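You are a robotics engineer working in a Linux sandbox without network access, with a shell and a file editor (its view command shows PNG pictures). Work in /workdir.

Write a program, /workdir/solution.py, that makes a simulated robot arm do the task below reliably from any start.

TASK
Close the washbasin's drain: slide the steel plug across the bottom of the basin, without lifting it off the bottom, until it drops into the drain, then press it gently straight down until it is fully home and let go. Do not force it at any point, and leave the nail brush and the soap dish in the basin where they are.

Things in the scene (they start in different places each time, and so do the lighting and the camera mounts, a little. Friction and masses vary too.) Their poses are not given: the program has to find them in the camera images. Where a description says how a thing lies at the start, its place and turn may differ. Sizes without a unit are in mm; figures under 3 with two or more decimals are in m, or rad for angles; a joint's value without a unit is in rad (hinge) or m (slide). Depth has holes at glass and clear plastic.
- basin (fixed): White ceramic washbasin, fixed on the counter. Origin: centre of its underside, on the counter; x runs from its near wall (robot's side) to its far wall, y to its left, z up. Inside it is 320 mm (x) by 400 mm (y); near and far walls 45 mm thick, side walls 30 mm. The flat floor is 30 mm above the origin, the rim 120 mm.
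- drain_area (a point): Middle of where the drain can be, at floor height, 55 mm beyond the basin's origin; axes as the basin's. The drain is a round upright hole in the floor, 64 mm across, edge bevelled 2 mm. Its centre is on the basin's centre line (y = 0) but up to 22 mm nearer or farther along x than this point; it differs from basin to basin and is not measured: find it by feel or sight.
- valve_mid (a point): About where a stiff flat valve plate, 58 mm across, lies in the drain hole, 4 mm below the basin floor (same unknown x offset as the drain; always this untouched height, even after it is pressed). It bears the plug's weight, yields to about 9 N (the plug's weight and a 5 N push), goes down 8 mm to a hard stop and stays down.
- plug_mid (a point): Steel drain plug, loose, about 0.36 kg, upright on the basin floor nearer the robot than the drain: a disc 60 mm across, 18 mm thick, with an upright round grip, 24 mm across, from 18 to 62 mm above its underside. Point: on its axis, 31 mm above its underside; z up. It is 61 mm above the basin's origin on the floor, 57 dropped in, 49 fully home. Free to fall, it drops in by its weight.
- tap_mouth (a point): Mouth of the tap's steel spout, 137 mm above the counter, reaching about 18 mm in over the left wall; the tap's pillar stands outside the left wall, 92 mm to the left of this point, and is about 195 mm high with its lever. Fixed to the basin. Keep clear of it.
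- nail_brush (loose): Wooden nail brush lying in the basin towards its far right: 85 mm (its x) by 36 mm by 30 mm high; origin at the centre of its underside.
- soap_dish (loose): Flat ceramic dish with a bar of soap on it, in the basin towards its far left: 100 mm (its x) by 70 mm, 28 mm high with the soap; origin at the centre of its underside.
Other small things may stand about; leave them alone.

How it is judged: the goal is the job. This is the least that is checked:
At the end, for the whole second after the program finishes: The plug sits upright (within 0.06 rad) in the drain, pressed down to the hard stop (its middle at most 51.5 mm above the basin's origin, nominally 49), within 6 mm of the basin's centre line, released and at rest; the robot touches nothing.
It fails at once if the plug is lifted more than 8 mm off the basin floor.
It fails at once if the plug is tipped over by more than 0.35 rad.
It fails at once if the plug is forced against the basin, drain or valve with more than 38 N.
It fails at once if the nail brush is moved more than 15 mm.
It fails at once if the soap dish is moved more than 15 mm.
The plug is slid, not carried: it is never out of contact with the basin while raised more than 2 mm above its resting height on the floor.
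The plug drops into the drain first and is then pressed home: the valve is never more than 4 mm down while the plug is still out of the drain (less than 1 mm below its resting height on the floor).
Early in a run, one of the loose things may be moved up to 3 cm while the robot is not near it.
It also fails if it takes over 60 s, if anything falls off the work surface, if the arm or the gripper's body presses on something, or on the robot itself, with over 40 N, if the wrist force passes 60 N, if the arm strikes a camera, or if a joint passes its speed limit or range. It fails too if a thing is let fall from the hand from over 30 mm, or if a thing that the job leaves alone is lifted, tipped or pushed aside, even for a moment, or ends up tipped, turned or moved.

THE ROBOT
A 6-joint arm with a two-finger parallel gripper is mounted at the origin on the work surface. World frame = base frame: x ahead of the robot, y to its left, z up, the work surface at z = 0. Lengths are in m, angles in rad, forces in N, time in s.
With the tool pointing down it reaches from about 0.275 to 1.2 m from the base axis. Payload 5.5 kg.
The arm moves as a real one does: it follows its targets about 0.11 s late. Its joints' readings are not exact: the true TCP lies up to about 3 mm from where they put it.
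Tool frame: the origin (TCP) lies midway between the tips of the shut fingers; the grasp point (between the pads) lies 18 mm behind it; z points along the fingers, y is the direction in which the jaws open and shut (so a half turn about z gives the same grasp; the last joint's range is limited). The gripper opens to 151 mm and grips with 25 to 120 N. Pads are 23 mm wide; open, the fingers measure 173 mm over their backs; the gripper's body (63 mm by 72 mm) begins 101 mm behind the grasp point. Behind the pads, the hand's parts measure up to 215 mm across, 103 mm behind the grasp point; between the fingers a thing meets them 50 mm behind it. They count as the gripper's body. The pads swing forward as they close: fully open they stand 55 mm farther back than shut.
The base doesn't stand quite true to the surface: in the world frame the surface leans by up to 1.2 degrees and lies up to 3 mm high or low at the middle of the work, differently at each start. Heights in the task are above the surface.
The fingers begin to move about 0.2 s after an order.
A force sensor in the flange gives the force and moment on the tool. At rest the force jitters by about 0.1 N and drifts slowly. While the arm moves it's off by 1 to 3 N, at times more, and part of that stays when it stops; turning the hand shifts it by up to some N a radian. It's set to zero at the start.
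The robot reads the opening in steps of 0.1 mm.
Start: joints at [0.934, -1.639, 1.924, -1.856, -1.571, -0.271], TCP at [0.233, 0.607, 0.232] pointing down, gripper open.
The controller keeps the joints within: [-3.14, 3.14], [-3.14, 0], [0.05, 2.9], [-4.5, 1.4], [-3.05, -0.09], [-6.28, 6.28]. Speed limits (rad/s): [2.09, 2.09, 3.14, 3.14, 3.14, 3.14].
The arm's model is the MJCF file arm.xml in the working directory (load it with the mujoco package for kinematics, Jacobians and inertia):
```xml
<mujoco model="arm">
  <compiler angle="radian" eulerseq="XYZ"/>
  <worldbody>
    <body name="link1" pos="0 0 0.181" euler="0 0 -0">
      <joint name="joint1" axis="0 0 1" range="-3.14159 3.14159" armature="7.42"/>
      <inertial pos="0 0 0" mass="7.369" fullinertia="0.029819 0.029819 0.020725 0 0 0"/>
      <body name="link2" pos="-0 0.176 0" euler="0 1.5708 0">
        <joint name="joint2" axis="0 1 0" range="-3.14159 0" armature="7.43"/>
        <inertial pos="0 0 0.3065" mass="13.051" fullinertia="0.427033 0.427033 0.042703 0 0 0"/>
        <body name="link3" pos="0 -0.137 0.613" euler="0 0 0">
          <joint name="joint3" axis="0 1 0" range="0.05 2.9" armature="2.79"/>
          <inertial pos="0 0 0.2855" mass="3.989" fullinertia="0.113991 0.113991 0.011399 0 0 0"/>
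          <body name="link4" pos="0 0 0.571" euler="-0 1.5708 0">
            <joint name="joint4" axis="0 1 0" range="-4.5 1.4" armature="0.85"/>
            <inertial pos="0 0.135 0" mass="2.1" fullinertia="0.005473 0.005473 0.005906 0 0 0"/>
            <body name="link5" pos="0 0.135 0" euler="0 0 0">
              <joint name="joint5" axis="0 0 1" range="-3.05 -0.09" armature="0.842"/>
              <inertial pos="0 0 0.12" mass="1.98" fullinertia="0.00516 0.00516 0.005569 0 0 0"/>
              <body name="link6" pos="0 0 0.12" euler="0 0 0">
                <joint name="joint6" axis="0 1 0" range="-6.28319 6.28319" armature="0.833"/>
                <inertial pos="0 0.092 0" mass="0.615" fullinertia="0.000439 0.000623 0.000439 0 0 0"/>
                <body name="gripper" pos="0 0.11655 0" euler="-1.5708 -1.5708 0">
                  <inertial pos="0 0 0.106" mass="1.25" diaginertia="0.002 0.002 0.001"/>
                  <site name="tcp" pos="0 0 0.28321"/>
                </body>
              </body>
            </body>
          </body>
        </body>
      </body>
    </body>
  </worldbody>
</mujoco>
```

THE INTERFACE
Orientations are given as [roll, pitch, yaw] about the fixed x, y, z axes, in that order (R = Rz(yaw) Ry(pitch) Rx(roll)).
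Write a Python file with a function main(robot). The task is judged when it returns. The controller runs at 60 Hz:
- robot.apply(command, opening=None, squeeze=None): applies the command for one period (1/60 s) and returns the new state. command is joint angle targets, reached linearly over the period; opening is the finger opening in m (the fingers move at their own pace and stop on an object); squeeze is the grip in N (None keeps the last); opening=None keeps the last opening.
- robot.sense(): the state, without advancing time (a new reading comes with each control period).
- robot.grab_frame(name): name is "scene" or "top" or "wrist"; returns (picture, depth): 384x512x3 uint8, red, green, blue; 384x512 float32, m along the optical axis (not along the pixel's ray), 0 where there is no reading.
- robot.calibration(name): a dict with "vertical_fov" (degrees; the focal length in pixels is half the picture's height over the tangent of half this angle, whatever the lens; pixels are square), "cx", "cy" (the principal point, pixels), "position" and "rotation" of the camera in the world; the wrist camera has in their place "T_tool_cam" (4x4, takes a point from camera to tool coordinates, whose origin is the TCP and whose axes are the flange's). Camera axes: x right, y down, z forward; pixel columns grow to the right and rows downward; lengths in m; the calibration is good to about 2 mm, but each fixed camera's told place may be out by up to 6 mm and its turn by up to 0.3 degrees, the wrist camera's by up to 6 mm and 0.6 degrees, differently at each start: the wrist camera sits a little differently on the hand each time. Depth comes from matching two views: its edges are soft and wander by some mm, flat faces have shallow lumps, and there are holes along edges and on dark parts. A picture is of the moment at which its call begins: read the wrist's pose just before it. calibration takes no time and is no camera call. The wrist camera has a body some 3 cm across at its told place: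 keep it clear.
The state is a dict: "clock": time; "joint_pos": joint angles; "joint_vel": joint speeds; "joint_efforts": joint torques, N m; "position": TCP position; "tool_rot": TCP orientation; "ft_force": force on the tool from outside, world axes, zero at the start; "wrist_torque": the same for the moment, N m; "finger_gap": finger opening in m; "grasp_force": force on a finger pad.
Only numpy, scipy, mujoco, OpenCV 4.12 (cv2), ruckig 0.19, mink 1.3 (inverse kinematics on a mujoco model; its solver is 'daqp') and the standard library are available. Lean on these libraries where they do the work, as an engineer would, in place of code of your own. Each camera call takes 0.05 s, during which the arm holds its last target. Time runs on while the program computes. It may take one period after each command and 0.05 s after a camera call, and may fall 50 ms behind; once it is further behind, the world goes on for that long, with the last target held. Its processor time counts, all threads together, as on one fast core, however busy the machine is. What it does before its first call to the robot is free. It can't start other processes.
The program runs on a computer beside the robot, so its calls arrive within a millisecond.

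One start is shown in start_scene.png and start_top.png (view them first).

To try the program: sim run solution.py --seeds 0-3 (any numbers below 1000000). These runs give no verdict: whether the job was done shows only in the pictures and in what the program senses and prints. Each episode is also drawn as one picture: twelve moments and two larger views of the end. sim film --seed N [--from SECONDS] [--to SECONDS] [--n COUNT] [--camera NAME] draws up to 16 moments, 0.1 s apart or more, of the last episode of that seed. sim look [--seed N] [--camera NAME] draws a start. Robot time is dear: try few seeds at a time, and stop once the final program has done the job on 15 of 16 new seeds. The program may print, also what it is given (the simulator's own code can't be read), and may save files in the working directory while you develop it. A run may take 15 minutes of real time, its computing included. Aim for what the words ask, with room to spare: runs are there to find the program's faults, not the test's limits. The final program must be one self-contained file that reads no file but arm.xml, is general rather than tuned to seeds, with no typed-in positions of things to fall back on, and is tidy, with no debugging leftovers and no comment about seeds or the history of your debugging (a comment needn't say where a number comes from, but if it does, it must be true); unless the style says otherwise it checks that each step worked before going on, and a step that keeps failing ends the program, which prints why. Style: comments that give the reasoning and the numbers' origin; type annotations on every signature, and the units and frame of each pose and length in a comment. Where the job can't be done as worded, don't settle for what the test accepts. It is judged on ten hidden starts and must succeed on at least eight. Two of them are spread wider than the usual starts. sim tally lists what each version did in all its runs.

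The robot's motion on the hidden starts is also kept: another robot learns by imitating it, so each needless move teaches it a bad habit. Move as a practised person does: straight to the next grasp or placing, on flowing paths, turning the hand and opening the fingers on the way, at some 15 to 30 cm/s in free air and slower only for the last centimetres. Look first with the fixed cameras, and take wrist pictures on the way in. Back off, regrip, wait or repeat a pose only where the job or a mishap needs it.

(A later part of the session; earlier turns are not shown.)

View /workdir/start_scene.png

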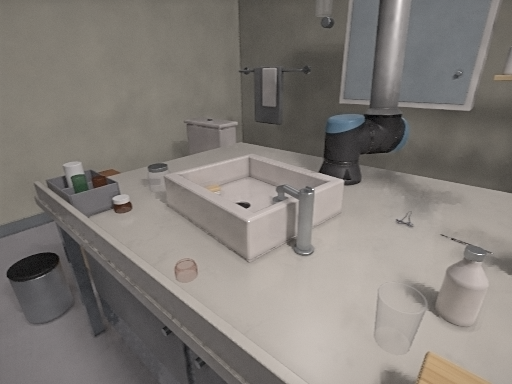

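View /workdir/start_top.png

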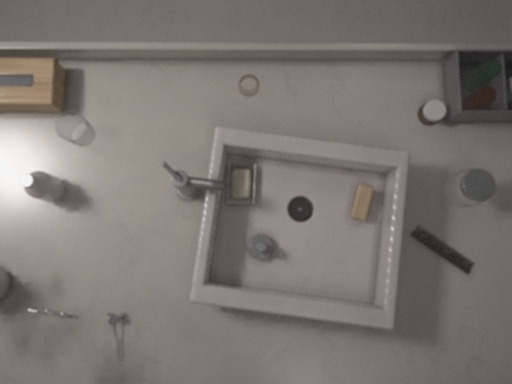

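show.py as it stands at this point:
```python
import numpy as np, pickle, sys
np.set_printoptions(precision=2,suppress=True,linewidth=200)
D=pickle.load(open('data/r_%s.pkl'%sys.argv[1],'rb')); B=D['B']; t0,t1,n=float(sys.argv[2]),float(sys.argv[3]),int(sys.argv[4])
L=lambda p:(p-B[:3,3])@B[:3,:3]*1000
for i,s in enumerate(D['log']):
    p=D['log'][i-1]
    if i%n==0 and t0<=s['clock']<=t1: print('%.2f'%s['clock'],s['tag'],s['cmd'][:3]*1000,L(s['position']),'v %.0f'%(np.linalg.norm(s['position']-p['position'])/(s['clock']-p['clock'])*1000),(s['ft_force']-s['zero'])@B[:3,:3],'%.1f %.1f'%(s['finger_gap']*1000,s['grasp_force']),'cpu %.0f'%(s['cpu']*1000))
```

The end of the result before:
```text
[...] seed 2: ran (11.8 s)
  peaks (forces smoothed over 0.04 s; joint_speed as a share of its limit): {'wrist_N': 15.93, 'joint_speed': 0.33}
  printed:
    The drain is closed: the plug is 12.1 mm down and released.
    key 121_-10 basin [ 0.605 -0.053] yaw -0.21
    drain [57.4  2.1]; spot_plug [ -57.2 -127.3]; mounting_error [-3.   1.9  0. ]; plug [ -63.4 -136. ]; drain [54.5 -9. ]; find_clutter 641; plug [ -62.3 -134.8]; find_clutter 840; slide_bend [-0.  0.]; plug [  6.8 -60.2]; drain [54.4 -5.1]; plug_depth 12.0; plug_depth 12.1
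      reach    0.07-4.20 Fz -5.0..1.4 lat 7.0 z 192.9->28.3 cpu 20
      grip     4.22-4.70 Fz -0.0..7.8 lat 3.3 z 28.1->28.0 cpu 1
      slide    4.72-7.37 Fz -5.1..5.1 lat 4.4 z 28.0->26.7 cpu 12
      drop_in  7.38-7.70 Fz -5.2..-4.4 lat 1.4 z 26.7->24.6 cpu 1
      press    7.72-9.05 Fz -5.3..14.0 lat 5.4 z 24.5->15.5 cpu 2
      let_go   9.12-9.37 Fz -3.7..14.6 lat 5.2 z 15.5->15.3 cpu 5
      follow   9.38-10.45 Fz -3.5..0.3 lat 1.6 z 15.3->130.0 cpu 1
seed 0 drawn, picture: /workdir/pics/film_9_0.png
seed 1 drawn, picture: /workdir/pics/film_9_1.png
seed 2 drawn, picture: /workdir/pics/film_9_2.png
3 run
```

```bash
cd /workdir; python show.py 121_-10 0 2.9 8; python show.py 121_-10 2.9 4.8 2;  python show.py 121_-10 4.8 10.5 3
```

View /workdir/pics/film_9_2.png

```text
0.07 reach [-499.21  572.64  192.85] [-499.21  572.64  192.85] v -77 [-0.2   0.17  0.16] 150.8 0.0 cpu 20
0.20 reach [-498.41  571.38  192.97] [-499.1   572.51  192.86] v 4 [-0.31 -0.03 -0.29] 150.8 0.0 cpu 0
0.33 reach [-494.39  565.01  193.58] [-497.6   570.1   193.07] v 40 [-0.2   0.26 -0.68] 150.8 0.0 cpu 0
0.47 reach [-486.58  552.65  194.74] [-492.75  562.39  193.78] v 91 [ 0.08  0.99 -0.44] 150.8 0.0 cpu 1
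0.60 reach [-474.99  534.29  196.4 ] [-484.12  548.69  194.99] v 145 [-0.49  0.76 -0.83] 150.8 0.0 cpu 0
0.73 reach [-459.6   509.92  198.5 ] [-471.62  529.13  196.88] v 199 [-0.45 -0.17 -0.36] 148.0 0.0 cpu 1
0.87 reach [-440.8   480.15  200.89] [-455.38  503.5   199.08] v 250 [ 0.04 -0.3  -0.13] 132.0 0.0 cpu 0
1.00 reach [-420.92  448.67  203.19] [-436.26  473.32  201.49] v 276 [-0.49  0.52  0.56] 109.7 0.0 cpu 0
1.13 reach [-401.01  417.13  205.25] [-416.39  441.91  203.76] v 281 [ 0.38 -1.4   0.58] 83.3 0.0 cpu 0
1.27 reach [-381.1   385.61  207.03] [-396.47  410.39  205.76] v 279 [-1.03 -0.65 -0.76] 61.9 0.0 cpu 0
1.40 reach [-361.19  354.08  208.52] [-376.56  378.86  207.47] v 279 [ 0.6  -0.9  -1.11] 50.0 0.0 cpu 0
1.53 reach [-341.26  322.51  209.68] [-356.63  347.33  208.88] v 281 [ 0.16  0.02 -1.36] 50.0 0.0 cpu 1
1.67 reach [-321.33  290.96  210.47] [-336.7   315.79  209.96] v 279 [-1.41 -0.53 -0.6 ] 50.0 0.0 cpu 0
1.80 reach [-301.41  259.4   210.85] [-316.78  284.24  210.64] v 279 [-0.42 -0.81 -0.09] 50.0 0.0 cpu 0
1.93 reach [-281.46  227.82  210.78] [-296.85  252.7   210.92] v 281 [-1.57 -0.61 -0.4 ] 50.0 0.0 cpu 0
2.07 reach [-261.54  196.27  210.17] [-276.93  221.15  210.72] v 279 [ 0.48 -0.96 -0.8 ] 50.0 0.0 cpu 0
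2.20 reach [-241.62  164.73  208.96] [-256.99  189.62  209.98] v 280 [-1.02 -0.08 -0.64] 50.0 0.0 cpu 0
2.33 reach [-221.7   133.19  207.03] [-237.09  158.09  208.58] v 281 [ 0.16 -0.32 -0.44] 50.0 0.0 cpu 0
2.47 reach [-201.83  101.72  204.25] [-217.19  126.59  206.5 ] v 279 [-0.33 -0.95 -0.64] 50.0 0.0 cpu 0
2.60 reach [-182.01   70.32  200.43] [-197.32   95.13  203.51] v 279 [ 0.03 -0.96  0.75] 50.0 0.0 cpu 0
2.73 reach [-162.25   39.04  195.31] [-177.52   63.76  199.43] v 281 [ 0.71  0.25 -1.5 ] 50.0 0.0 cpu 0
2.87 reach [-142.66    8.01  188.52] [-157.8    32.53  193.98] v 279 [-1.03 -0.43  0.15] 50.0 0.0 cpu 0
2.90 reach [-137.8     0.32  186.5 ] [-152.89   24.76  192.36] v 280 [-1.33  0.21 -0.41] 50.0 0.0 cpu 0
2.93 reach [-132.94   -7.37  184.33] [-148.     17.    190.62] v 281 [-0.98 -0.13 -0.46] 50.0 0.0 cpu 0
2.97 reach [-128.12  -15.01  182.  ] [-143.11    9.27  188.76] v 279 [-0.   -1.44  0.83] 50.0 0.0 cpu 0
3.00 reach [-123.33  -22.6   179.49] [-138.25    1.56  186.75] v 279 [-0.29 -1.3   1.28] 50.0 0.0 cpu 1
3.03 reach [-118.55  -30.17  176.77] [-133.39   -6.12  184.59] v 281 [ 0.03 -1.21  0.66] 50.0 0.0 cpu 1
3.07 reach [-113.82  -37.65  173.85] [-128.57  -13.77  182.27] v 279 [-0.81 -0.82  0.39] 50.0 0.0 cpu 0
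3.10 reach [-109.14  -45.07  170.7 ] [-123.76  -21.37  179.78] v 279 [-0.04 -0.42 -0.14] 50.0 0.0 cpu 0
3.13 reach [-104.49  -52.43  167.27] [-118.99  -28.93  177.09] v 281 [-0.11 -0.63  1.09] 50.0 0.0 cpu 0
3.17 reach [-96.55 -65.02 160.58] [-114.25  -36.43  174.18] v 279 [-0.2  -0.72  0.47] 50.0 0.0 cpu 1
3.25 reach [-88.91 -77.19 152.79] [-102.2   -55.52  165.45] v 255 [ 2.3  -4.81 -2.43] 50.0 0.0 cpu 0
3.28 reach [-84.91 -84.1  147.7 ] [-98.41 -61.71 162.07] v 249 [-0.91  2.14  0.94] 50.0 0.0 cpu 1
3.32 reach [-81.26 -91.   142.17] [-93.89 -68.71 158.08] v 282 [ 0.62 -0.15  0.83] 50.0 0.0 cpu 0
3.35 reach [-77.83 -97.68 136.15] [-89.51 -75.86 153.43] v 288 [ 1.39 -0.64  0.87] 50.0 0.0 cpu 1
3.38 reach [ -74.65 -103.98  129.61] [-85.45 -82.94 148.31] v 290 [ 0.28 -0.38  0.44] 50.0 0.0 cpu 0
3.42 reach [ -71.82 -109.72  122.66] [-81.67 -89.84 142.76] v 288 [ 0.42 -0.59  0.28] 50.0 0.0 cpu 0
3.45 reach [ -69.4  -114.82  115.37] [-78.17 -96.46 136.75] v 287 [-0.2   0.52  0.44] 50.0 0.0 cpu 0
3.48 reach [ -67.4  -119.24  107.89] [ -74.99 -102.69  130.3 ] v 286 [-0.12 -0.92  0.45] 50.0 0.0 cpu 0
3.52 reach [ -64.99 -125.26   94.92] [ -72.2  -108.4   123.41] v 280 [1.32 0.24 0.84] 50.0 0.0 cpu 1
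3.60 reach [ -63.69 -129.45   82.57] [ -66.95 -120.27  104.49] v 242 [ 0.45 -2.4  -5.01] 50.0 0.0 cpu 0
3.63 reach [ -63.14 -131.02   75.92] [ -65.91 -123.28   98.01] v 216 [-0.22  0.5   1.34] 50.0 0.0 cpu 0
3.67 reach [ -62.67 -132.04   69.67] [ -64.63 -126.2    91.19] v 228 [ 0.44 -1.72  0.19] 50.0 0.0 cpu 0
3.70 reach [ -62.36 -132.75   63.82] [ -63.81 -128.52   84.14] v 221 [ 0.02 -0.88 -0.88] 50.0 0.0 cpu 1
3.73 reach [ -62.17 -133.28   58.37] [ -63.27 -130.22   77.32] v 208 [-0.43 -0.73 -1.56] 50.0 0.0 cpu 0
3.77 reach [ -62.07 -133.66   53.38] [ -62.88 -131.45   70.92] v 192 [-0.83  0.73 -1.43] 50.0 0.0 cpu 0
3.80 reach [ -62.04 -133.94   48.82] [ -62.59 -132.34   64.96] v 177 [-0.2   0.92 -0.41] 50.0 0.0 cpu 0
3.83 reach [ -62.04 -134.15   44.7 ] [ -62.41 -132.97   59.45] v 164 [-0.86  0.62 -1.05] 50.0 0.0 cpu 1
3.87 reach [ -62.08 -134.33   41.02] [ -62.3  -133.43   54.38] v 149 [-0.1   0.11 -1.07] 50.0 0.0 cpu 0
3.90 reach [ -62.13 -134.47   37.79] [ -62.26 -133.76   49.75] v 136 [-0.34  0.67 -1.  ] 50.0 0.0 cpu 1
3.93 reach [ -62.19 -134.6    35.  ] [ -62.25 -134.01   45.57] v 123 [ 0.08  0.95 -1.27] 50.0 0.0 cpu 0
3.97 reach [ -62.25 -134.72   32.66] [ -62.25 -134.22   41.87] v 107 [ 0.21  0.6  -1.84] 50.0 0.0 cpu 0
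4.00 reach [ -62.3  -134.78   30.82] [ -62.27 -134.39   38.6 ] v 96 [ 0.38  1.21 -1.57] 50.0 0.0 cpu 0
4.03 reach [ -62.3  -134.78   29.47] [ -62.37 -134.5    35.73] v 83 [ 0.93  0.13 -2.31] 50.0 0.0 cpu 1
4.07 reach [ -62.3  -134.78   28.57] [ -62.44 -134.58   33.36] v 67 [ 0.82  0.58 -1.64] 50.0 0.0 cpu 0
4.10 reach [ -62.3  -134.78   28.04] [ -62.48 -134.63   31.48] v 54 [ 0.34  0.15 -1.6 ] 49.7 0.0 cpu 0
4.13 reach [ -62.3  -134.78   27.78] [ -62.51 -134.66   30.01] v 41 [-0.51  0.13 -1.21] 47.9 0.0 cpu 0
4.17 reach [ -62.3  -134.78   27.7 ] [ -62.52 -134.67   28.98] v 28 [-1.23  0.07 -1.32] 46.0 0.0 cpu 1
4.20 reach [ -62.3  -134.78   27.69] [ -62.51 -134.69   28.32] v 17 [-1.04  0.46 -0.7 ] 44.0 0.0 cpu 0
4.23 grip [ -62.3  -134.78   27.69] [ -62.48 -134.7    27.95] v 10 [-0.8   0.31  0.85] 42.0 0.0 cpu 0
4.27 grip [ -62.3  -134.78   27.69] [ -62.44 -134.72   27.76] v 5 [0.28 0.34 0.51] 40.0 0.0 cpu 0
4.30 grip [ -62.3  -134.78   27.69] [ -62.4  -134.74   27.69] v 2 [0.49 0.08 0.43] 37.9 0.0 cpu 0
4.33 grip [ -62.3  -134.78   27.69] [ -62.36 -134.75   27.66] v 1 [0.66 0.2  0.43] 36.0 0.0 cpu 0
4.37 grip [ -62.3  -134.78   27.69] [ -62.34 -134.76   27.66] v 1 [ 0.57 -0.02  0.23] 34.0 0.0 cpu 0
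4.40 grip [ -62.3  -134.78   27.69] [ -62.32 -134.77   27.67] v 0 [0.35 0.2  0.04] 32.3 0.0 cpu 0
4.43 grip [ -62.3  -134.78   27.69] [ -62.31 -134.77   27.67] v 0 [0.22 0.08 0.15] 31.6 0.0 cpu 0
4.47 grip [ -62.3  -134.78   27.69] [ -62.3  -134.78   27.68] v 0 [ 0.04  0.19 -0.  ] 30.3 0.0 cpu 0
4.50 grip [ -62.3  -134.78   27.69] [ -62.3  -134.78   27.68] v 0 [0.09 0.39 0.09] 28.9 0.0 cpu 0
4.53 grip [ -62.3  -134.78   27.69] [ -62.3  -134.78   27.68] v 0 [-0.05  0.22  0.08] 27.7 0.0 cpu 0
4.57 grip [ -62.3  -134.78   27.69] [ -62.29 -134.78   27.69] v 0 [-0.05  0.06  0.05] 26.4 0.0 cpu 0
4.60 grip [ -62.3  -134.78   27.69] [ -62.29 -134.78   27.69] v 0 [0.06 0.09 0.05] 25.0 0.0 cpu 0
4.63 grip [ -62.3  -134.78   27.69] [ -62.26 -134.8    27.71] v 3 [-3.05  1.25  2.74] 23.7 4.4 cpu 0
4.67 grip [ -62.3  -134.78   27.69] [ -62.16 -134.84   27.84] v 6 [-1.77  0.79  6.23] 22.8 21.9 cpu 0
4.70 grip [ -62.3  -134.78   27.75] [ -62.03 -134.9    27.98] v 6 [-1.86  0.39  7.75] 22.0 39.3 cpu 0
4.73 slide [ -62.29 -134.77   27.81] [ -61.99 -134.91   28.03] v 0 [-0.75  0.36  5.  ] 22.0 39.4 cpu 1
4.77 slide [ -62.26 -134.74   27.84] [ -62.   -134.91   28.04] v 1 [-0.36  0.18  3.84] 22.0 39.4 cpu 1
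4.80 slide [ -62.18 -134.66   27.86] [ -62.   -134.9    28.05] v 1 [ 0.26 -0.28  2.79] 22.0 39.5 cpu 0
4.82 slide [ -62.12 -134.58   27.86] [ -62.   -134.88   28.06] v 1 [ 0.48 -0.4   2.26] 22.0 39.6 cpu 1
4.87 slide [ -61.77 -134.21   27.85] [ -61.98 -134.8    28.06] v 1 [-0.26 -1.23  2.29] 22.0 39.6 cpu 0
4.92 slide [ -61.18 -133.57   27.85] [ -61.86 -134.67   28.06] v 5 [-0.8  -1.47  2.74] 22.0 39.6 cpu 0
4.97 slide [ -60.33 -132.66   27.86] [ -61.53 -134.3    28.05] v 12 [-1.03 -1.59  2.61] 22.0 39.6 cpu 0
5.02 slide [ -59.22 -131.46   27.85] [ -60.94 -133.68   28.06] v 19 [-1.47 -0.74  1.74] 22.0 39.6 cpu 0
5.07 slide [ -57.86 -130.     27.83] [ -60.12 -132.79   28.05] v 27 [-1.64 -1.74  1.76] 22.0 39.6 cpu 0
5.12 slide [ -56.24 -128.26   27.82] [ -59.04 -131.63   28.05] v 34 [-1.56 -2.04  1.66] 22.0 39.6 cpu 0
5.17 slide [ -54.37 -126.24   27.8 ] [ -57.7  -130.2    28.04] v 42 [-1.52 -1.95  1.91] 22.0 39.6 cpu 0
5.22 slide [ -52.25 -123.95   27.79] [ -56.09 -128.49   28.03] v 49 [-2.16 -2.25  1.96] 22.0 39.6 cpu 0
5.27 slide [ -49.87 -121.39   27.78] [ -54.24 -126.51   28.03] v 57 [-1.45 -1.9   2.15] 22.0 39.6 cpu 1
5.32 slide [ -47.23 -118.55   27.78] [ -52.13 -124.25   28.02] v 64 [-1.58 -1.34  1.63] 22.0 39.6 cpu 0
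5.37 slide [ -44.37 -115.47   27.76] [ -49.78 -121.71   28.01] v 72 [-2.49 -1.    2.07] 22.0 39.6 cpu 0
5.42 slide [ -41.37 -112.24   27.75] [ -47.17 -118.9    28.  ] v 79 [-2.59 -0.98  2.57] 22.0 39.6 cpu 0
5.47 slide [ -38.31 -108.94   27.75] [ -44.36 -115.88   27.99] v 84 [-1.63 -2.2   1.95] 22.0 39.6 cpu 1
5.52 slide [ -35.25 -105.65   27.74] [ -41.41 -112.7    27.98] v 88 [-2.45 -1.44  2.3 ] 22.0 39.6 cpu 0
5.57 slide [ -32.19 -102.35   27.73] [ -38.39 -109.44   27.97] v 89 [-1.87 -0.92  2.26] 22.0 39.6 cpu 0
5.62 slide [-29.13 -99.05  27.72] [ -35.35 -106.15   27.96] v 90 [-1.52 -1.55  2.25] 22.0 39.6 cpu 1
5.67 slide [-26.07 -95.75  27.71] [ -32.29 -102.85   27.95] v 90 [-1.07 -1.71  1.52] 22.0 39.6 cpu 0
5.72 slide [-23.01 -92.45  27.7 ] [-29.23 -99.55  27.94] v 90 [-0.88 -1.88  2.34] 22.0 39.6 cpu 0
5.77 slide [-19.95 -89.16  27.69] [-26.17 -96.25  27.93] v 90 [-1.13 -2.19  2.8 ] 22.0 39.6 cpu 1
5.82 slide [-16.88 -85.86  27.69] [-23.1  -92.95  27.92] v 90 [-1.44 -1.59  1.74] 22.0 39.6 cpu 0
5.87 slide [-13.82 -82.56  27.68] [-20.05 -89.65  27.91] v 90 [-1.45 -2.62  1.95] 22.0 39.6 cpu 0
5.92 slide [-10.76 -79.26  27.67] [-16.99 -86.35  27.9 ] v 90 [-2.11 -1.55  1.9 ] 22.0 39.6 cpu 1
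5.97 slide [ -7.7  -75.96  27.66] [-13.93 -83.04  27.89] v 90 [-1.95 -1.    1.86] 22.0 39.6 cpu 0
6.02 slide [ -4.64 -72.66  27.64] [-10.86 -79.75  27.88] v 90 [-1.61 -1.17  1.37] 22.0 39.6 cpu 0
6.07 slide [ -1.58 -69.37  27.63] [ -7.8  -76.45  27.87] v 90 [-2.06 -1.45  2.39] 22.0 39.6 cpu 0
6.12 slide [  1.49 -66.07  27.62] [ -4.73 -73.15  27.86] v 90 [-1.73 -1.54  2.09] 22.0 39.6 cpu 0
6.17 slide [  4.55 -62.77  27.61] [ -1.67 -69.85  27.85] v 90 [-1.37 -1.52  2.11] 22.0 39.6 cpu 0
6.22 slide [  7.61 -59.47  27.59] [  1.39 -66.55  27.84] v 90 [-0.83 -1.58  2.1 ] 22.0 39.6 cpu 1
6.27 slide [ 10.67 -56.17  27.58] [  4.46 -63.25  27.83] v 90 [-0.95 -2.73  1.61] 22.0 39.6 cpu 1
6.37 slide [ 16.79 -49.57  27.56] [ 10.87 -56.36  27.82] v 96 [-0.24  1.03  0.46] 22.0 39.6 cpu 12
6.42 slide [ 19.77 -46.02  27.53] [ 13.54 -53.45  27.79] v 79 [-2.38 -1.8   2.82] 22.0 39.8 cpu 0
6.47 slide [ 22.74 -41.81  27.54] [ 16.58 -50.1   27.79] v 93 [-2.01 -1.4   2.03] 22.0 39.7 cpu 0
6.52 slide [ 25.71 -37.41  27.53] [ 19.65 -46.36  27.78] v 98 [-1.53 -2.57  1.94] 22.0 39.7 cpu 0
6.57 slide [ 28.67 -33.47  27.52] [ 22.66 -42.26  27.77] v 103 [-0.9  -1.29  1.47] 22.0 39.7 cpu 0
6.62 slide [ 31.69 -30.09  27.5 ] [ 25.64 -38.1   27.76] v 101 [-1.67 -1.85  1.36] 22.0 39.7 cpu 0
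6.67 slide [ 34.72 -26.82  27.48] [ 28.61 -34.23  27.75] v 95 [-1.72 -1.82  1.58] 22.0 39.8 cpu 1
6.72 slide [ 37.66 -23.66  27.46] [ 31.62 -30.69  27.74] v 92 [-0.57 -0.65  0.97] 22.0 39.8 cpu 0
6.77 slide [ 40.41 -20.69  27.44] [ 34.61 -27.36  27.72] v 88 [-0.17 -0.84  1.83] 22.0 39.7 cpu 0
6.82 slide [ 42.92 -18.    27.43] [ 37.52 -24.2   27.7 ] v 84 [-0.53 -0.6   2.93] 22.0 39.7 cpu 1
6.87 slide [ 45.16 -15.57  27.43] [ 40.24 -21.24  27.68] v 78 [-1.09 -0.78  2.76] 22.0 39.7 cpu 0
6.92 slide [ 47.16 -13.43  27.43] [ 42.74 -18.53  27.66] v 71 [-1.27 -1.24  2.08] 22.0 39.7 cpu 1
6.97 slide [ 48.9  -11.55  27.42] [ 44.98 -16.07  27.63] v 64 [-1.03 -1.22  1.53] 22.0 39.6 cpu 1
7.02 slide [50.38 -9.96 27.41] [ 46.97 -13.89  27.59] v 56 [-0.85 -1.54  1.4 ] 22.0 39.6 cpu 0
7.07 slide [51.61 -8.63 27.38] [ 48.7  -11.98  27.55] v 49 [-1.26 -1.3   0.16] 22.0 39.6 cpu 1
7.12 slide [52.58 -7.59 27.34] [ 50.18 -10.34  27.49] v 42 [-0.85 -0.82  0.3 ] 22.0 39.7 cpu 1
7.17 slide [53.3  -6.81 27.29] [51.4  -8.98 27.43] v 34 [-0.66 -0.75 -0.85] 22.0 39.8 cpu 0
7.22 slide [53.76 -6.32 27.21] [52.25 -7.82 27.25] v 27 [-1.08  0.1  -4.35] 22.0 40.0 cpu 0
7.27 slide [53.99 -6.07 27.07] [52.82 -6.97 27.02] v 19 [-1.26 -0.32 -4.3 ] 22.0 40.0 cpu 0
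7.32 slide [54.07 -5.98 26.93] [53.27 -6.42 26.88] v 12 [-1.5  -0.66 -4.77] 22.0 40.0 cpu 0
7.37 slide [54.07 -5.98 26.79] [53.53 -6.12 26.74] v 7 [-1.16  0.17 -4.73] 22.0 40.0 cpu 1
7.42 drop_in [54.07 -5.98 26.39] [53.65 -5.98 26.59] v 4 [-0.71  0.05 -4.85] 22.0 40.0 cpu 0
7.47 drop_in [54.07 -5.98 25.99] [53.71 -5.93 26.38] v 5 [-1.04  0.01 -4.68] 22.0 40.0 cpu 0
7.52 drop_in [54.07 -5.98 25.59] [53.73 -5.92 26.06] v 7 [-0.93 -0.13 -5.  ] 22.0 40.0 cpu 0
7.57 drop_in [54.07 -5.98 25.19] [53.72 -5.91 25.67] v 8 [-1.34 -0.25 -4.56] 22.0 40.0 cpu 0
7.62 drop_in [54.07 -5.98 24.79] [53.71 -5.92 25.27] v 8 [-0.81 -0.61 -4.53] 22.0 40.0 cpu 0
7.67 drop_in [54.07 -5.98 24.39] [53.71 -5.91 24.88] v 8 [-0.8  -0.27 -4.86] 22.0 40.0 cpu 0
7.72 press [54.07 -5.98 23.92] [53.71 -5.92 24.47] v 8 [-0.51 -0.4  -5.32] 22.0 40.0 cpu 0
7.77 press [54.07 -5.98 23.32] [53.71 -5.92 24.06] v 9 [-0.91 -0.33 -4.94] 22.0 40.0 cpu 0
7.82 press [54.07 -5.98 22.72] [53.77 -5.93 23.63] v 8 [-4.14  0.15  4.  ] 22.0 41.0 cpu 0
7.87 press [53.96 -5.97 22.12] [53.84 -5.94 23.28] v 9 [-5.39  0.12  3.97] 22.0 41.0 cpu 0
7.92 press [53.81 -5.98 21.52] [53.82 -5.94 22.75] v 11 [-4.66 -0.25  3.92] 22.0 41.0 cpu 0
7.97 press [53.68 -5.99 20.92] [53.78 -5.95 22.21] v 11 [-3.85 -0.29  4.31] 22.0 41.0 cpu 0
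8.02 press [53.59 -5.99 20.32] [53.74 -5.97 21.67] v 11 [-3.15 -0.38  4.46] 22.0 41.0 cpu 0
8.07 press [53.53 -6.   19.72] [53.71 -5.99 21.12] v 11 [-3.04  0.63  4.74] 22.0 41.0 cpu 1
8.12 press [53.47 -5.99 19.12] [53.69 -6.   20.57] v 11 [-2.57  0.43  4.81] 22.0 41.0 cpu 0
8.17 press [53.43 -5.98 18.52] [53.67 -6.   20.  ] v 12 [-2.19 -0.28  4.44] 22.0 41.0 cpu 2
8.22 press [53.4  -5.99 17.92] [53.66 -6.   19.43] v 12 [-2.33  0.02  4.36] 22.0 41.0 cpu 0
8.27 press [53.37 -5.99 17.42] [53.65 -6.   18.85] v 12 [-2.59  0.05  4.19] 22.0 41.0 cpu 0
8.32 press [53.34 -5.98 17.03] [53.63 -6.   18.3 ] v 11 [-1.72  0.05  3.97] 22.0 41.0 cpu 0
8.37 press [53.32 -5.98 16.71] [53.62 -6.   17.82] v 9 [-1.82  0.16  4.16] 22.0 41.0 cpu 0
8.42 press [53.32 -5.98 16.47] [53.61 -6.   17.42] v 7 [-1.11  0.04  4.05] 22.0 41.0 cpu 0
8.47 press [53.32 -5.98 16.27] [53.61 -6.   17.1 ] v 6 [-0.61  0.1   4.08] 22.0 41.0 cpu 0
8.52 press [53.32 -5.98 16.11] [53.61 -6.   16.84] v 5 [-0.81 -0.13  4.02] 22.0 41.0 cpu 1
8.57 press [53.32 -5.98 15.96] [53.61 -5.99 16.63] v 4 [-1.01 -0.15  3.85] 22.0 41.0 cpu 0
8.62 press [53.32 -5.98 15.81] [53.6  -5.99 16.46] v 3 [-1.26 -0.4   3.78] 22.0 41.0 cpu 0
8.67 press [53.32 -5.98 15.66] [53.61 -5.99 16.3 ] v 3 [-1.04 -0.22  4.06] 22.0 41.0 cpu 0
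8.72 press [53.32 -5.98 15.51] [53.6  -5.99 16.15] v 3 [-1.14 -0.22  3.76] 22.0 41.0 cpu 0
8.77 press [53.32 -5.98 15.36] [53.6  -5.99 16.  ] v 3 [-1.3  -0.36  3.59] 22.0 41.0 cpu 0
8.82 press [53.32 -5.98 15.21] [53.61 -5.99 15.85] v 3 [-0.7  -0.4   3.78] 22.0 41.0 cpu 0
8.87 press [53.32 -5.98 15.06] [53.6  -5.99 15.7 ] v 3 [-0.88  0.01  4.3 ] 22.0 41.0 cpu 0
8.92 press [53.32 -5.98 14.91] [53.63 -5.99 15.58] v 2 [-2.09 -0.09  7.24] 22.0 41.3 cpu 1
8.97 press [53.29 -5.98 14.76] [53.68 -5.99 15.53] v 1 [-3.48  0.35  9.95] 22.0 41.8 cpu 0
9.02 press [53.2  -5.97 14.67] [53.72 -5.99 15.5 ] v 1 [-4.68  0.42 12.81] 22.0 42.1 cpu 0
9.12 let_go [53.12 -5.96 14.73] [53.72 -5.99 15.46] v 0 [-5.1   0.74 14.64] 22.0 42.3 cpu 5
9.17 let_go [53.12 -5.96 14.97] [53.71 -5.99 15.48] v 1 [-4.57  0.35 13.03] 22.0 42.3 cpu 0
9.22 let_go [53.12 -5.96 15.16] [53.66 -5.99 15.52] v 2 [-2.88  0.15  8.97] 22.0 41.7 cpu 1
9.27 let_go [53.12 -5.96 15.28] [53.6  -5.99 15.57] v 2 [-1.03 -0.13  5.18] 22.0 41.2 cpu 1
9.32 let_go [53.12 -5.96 15.32] [53.5  -5.98 15.56] v 4 [ 0.38 -0.9  -3.68] 23.4 10.7 cpu 0
9.37 let_go [53.12 -5.96 15.32] [53.18 -5.96 15.35] v 3 [-0.17 -0.2  -0.89] 30.9 0.0 cpu 0
9.42 follow [53.12 -5.96 15.42] [53.14 -5.96 15.33] v 0 [-0.24 -0.57 -0.65] 38.9 0.0 cpu 0
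9.47 follow [53.12 -5.96 16.1 ] [53.12 -5.96 15.35] v 1 [-0.06 -0.33 -0.66] 46.8 0.0 cpu 0
9.52 follow [53.12 -5.96 17.94] [53.05 -5.96 15.56] v 7 [-0.23 -0.7  -0.97] 49.9 0.0 cpu 0
9.57 follow [53.12 -5.96 21.44] [52.97 -5.96 16.36] v 22 [-0.28 -0.62 -1.32] 50.0 0.0 cpu 0
9.62 follow [53.12 -5.96 26.69] [52.87 -5.97 18.25] v 47 [-0.59 -0.33 -2.06] 50.0 0.0 cpu 0
9.67 follow [53.12 -5.96 33.69] [52.78 -5.95 21.63] v 78 [-0.17  0.25 -2.29] 50.0 0.0 cpu 0
9.72 follow [53.12 -5.96 42.44] [52.73 -5.93 26.69] v 113 [ 0.62 -0.33 -1.89] 50.0 0.0 cpu 0
9.77 follow [53.12 -5.96 52.74] [52.73 -5.92 33.5 ] v 147 [-0.45 -0.72 -2.94] 50.0 0.0 cpu 0
9.82 follow [53.12 -5.96 64.06] [52.76 -5.93 42.02] v 181 [-0.52 -0.96 -3.46] 50.0 0.0 cpu 0
9.87 follow [53.12 -5.96 75.8 ] [52.85 -5.93 52.01] v 208 [-0.55 -0.18 -2.52] 50.0 0.0 cpu 0
9.92 follow [53.12 -5.96 87.38] [52.97 -5.95 63.05] v 225 [-0.86 -1.09 -1.77] 50.0 0.0 cpu 0
9.97 follow [53.12 -5.96 98.23] [53.11 -5.97 74.58] v 231 [-0.18 -1.34 -0.05] 50.0 0.0 cpu 0
10.02 follow [ 53.12  -5.96 107.76] [53.25 -5.98 86.03] v 226 [-1.41  0.25 -0.11] 50.0 0.0 cpu 0
10.07 follow [ 53.12  -5.96 115.58] [53.38 -6.   96.8 ] v 208 [-0.19 -0.66  0.26] 50.0 0.0 cpu 0
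10.12 follow [ 53.12  -5.96 121.64] [ 53.48  -6.01 106.36] v 181 [ 0.31 -0.9  -1.03] 50.0 0.0 cpu 0
10.17 follow [ 53.12  -5.96 125.96] [ 53.54  -6.01 114.34] v 148 [ 0.03 -0.5   0.14] 50.0 0.0 cpu 0
10.22 follow [ 53.12  -5.96 128.54] [ 53.56  -6.02 120.61] v 113 [-0.19 -0.53  0.24] 50.0 0.0 cpu 1
10.27 follow [ 53.12  -5.96 129.69] [ 53.55  -6.01 125.11] v 78 [ 0.03 -0.56 -0.54] 50.0 0.0 cpu 0
10.32 follow [ 53.12  -5.96 129.99] [ 53.53  -6.01 127.95] v 46 [ 0.21 -0.26 -0.92] 50.0 0.0 cpu 0
10.37 follow [ 53.12  -5.96 130.  ] [ 53.46  -6.   129.39] v 22 [-0.36 -0.54 -0.65] 50.0 0.0 cpu 0
10.42 follow [ 53.12  -5.96 130.  ] [ 53.35  -5.99 129.93] v 7 [-0.52 -0.34 -0.85] 50.0 0.0 cpu 0
```

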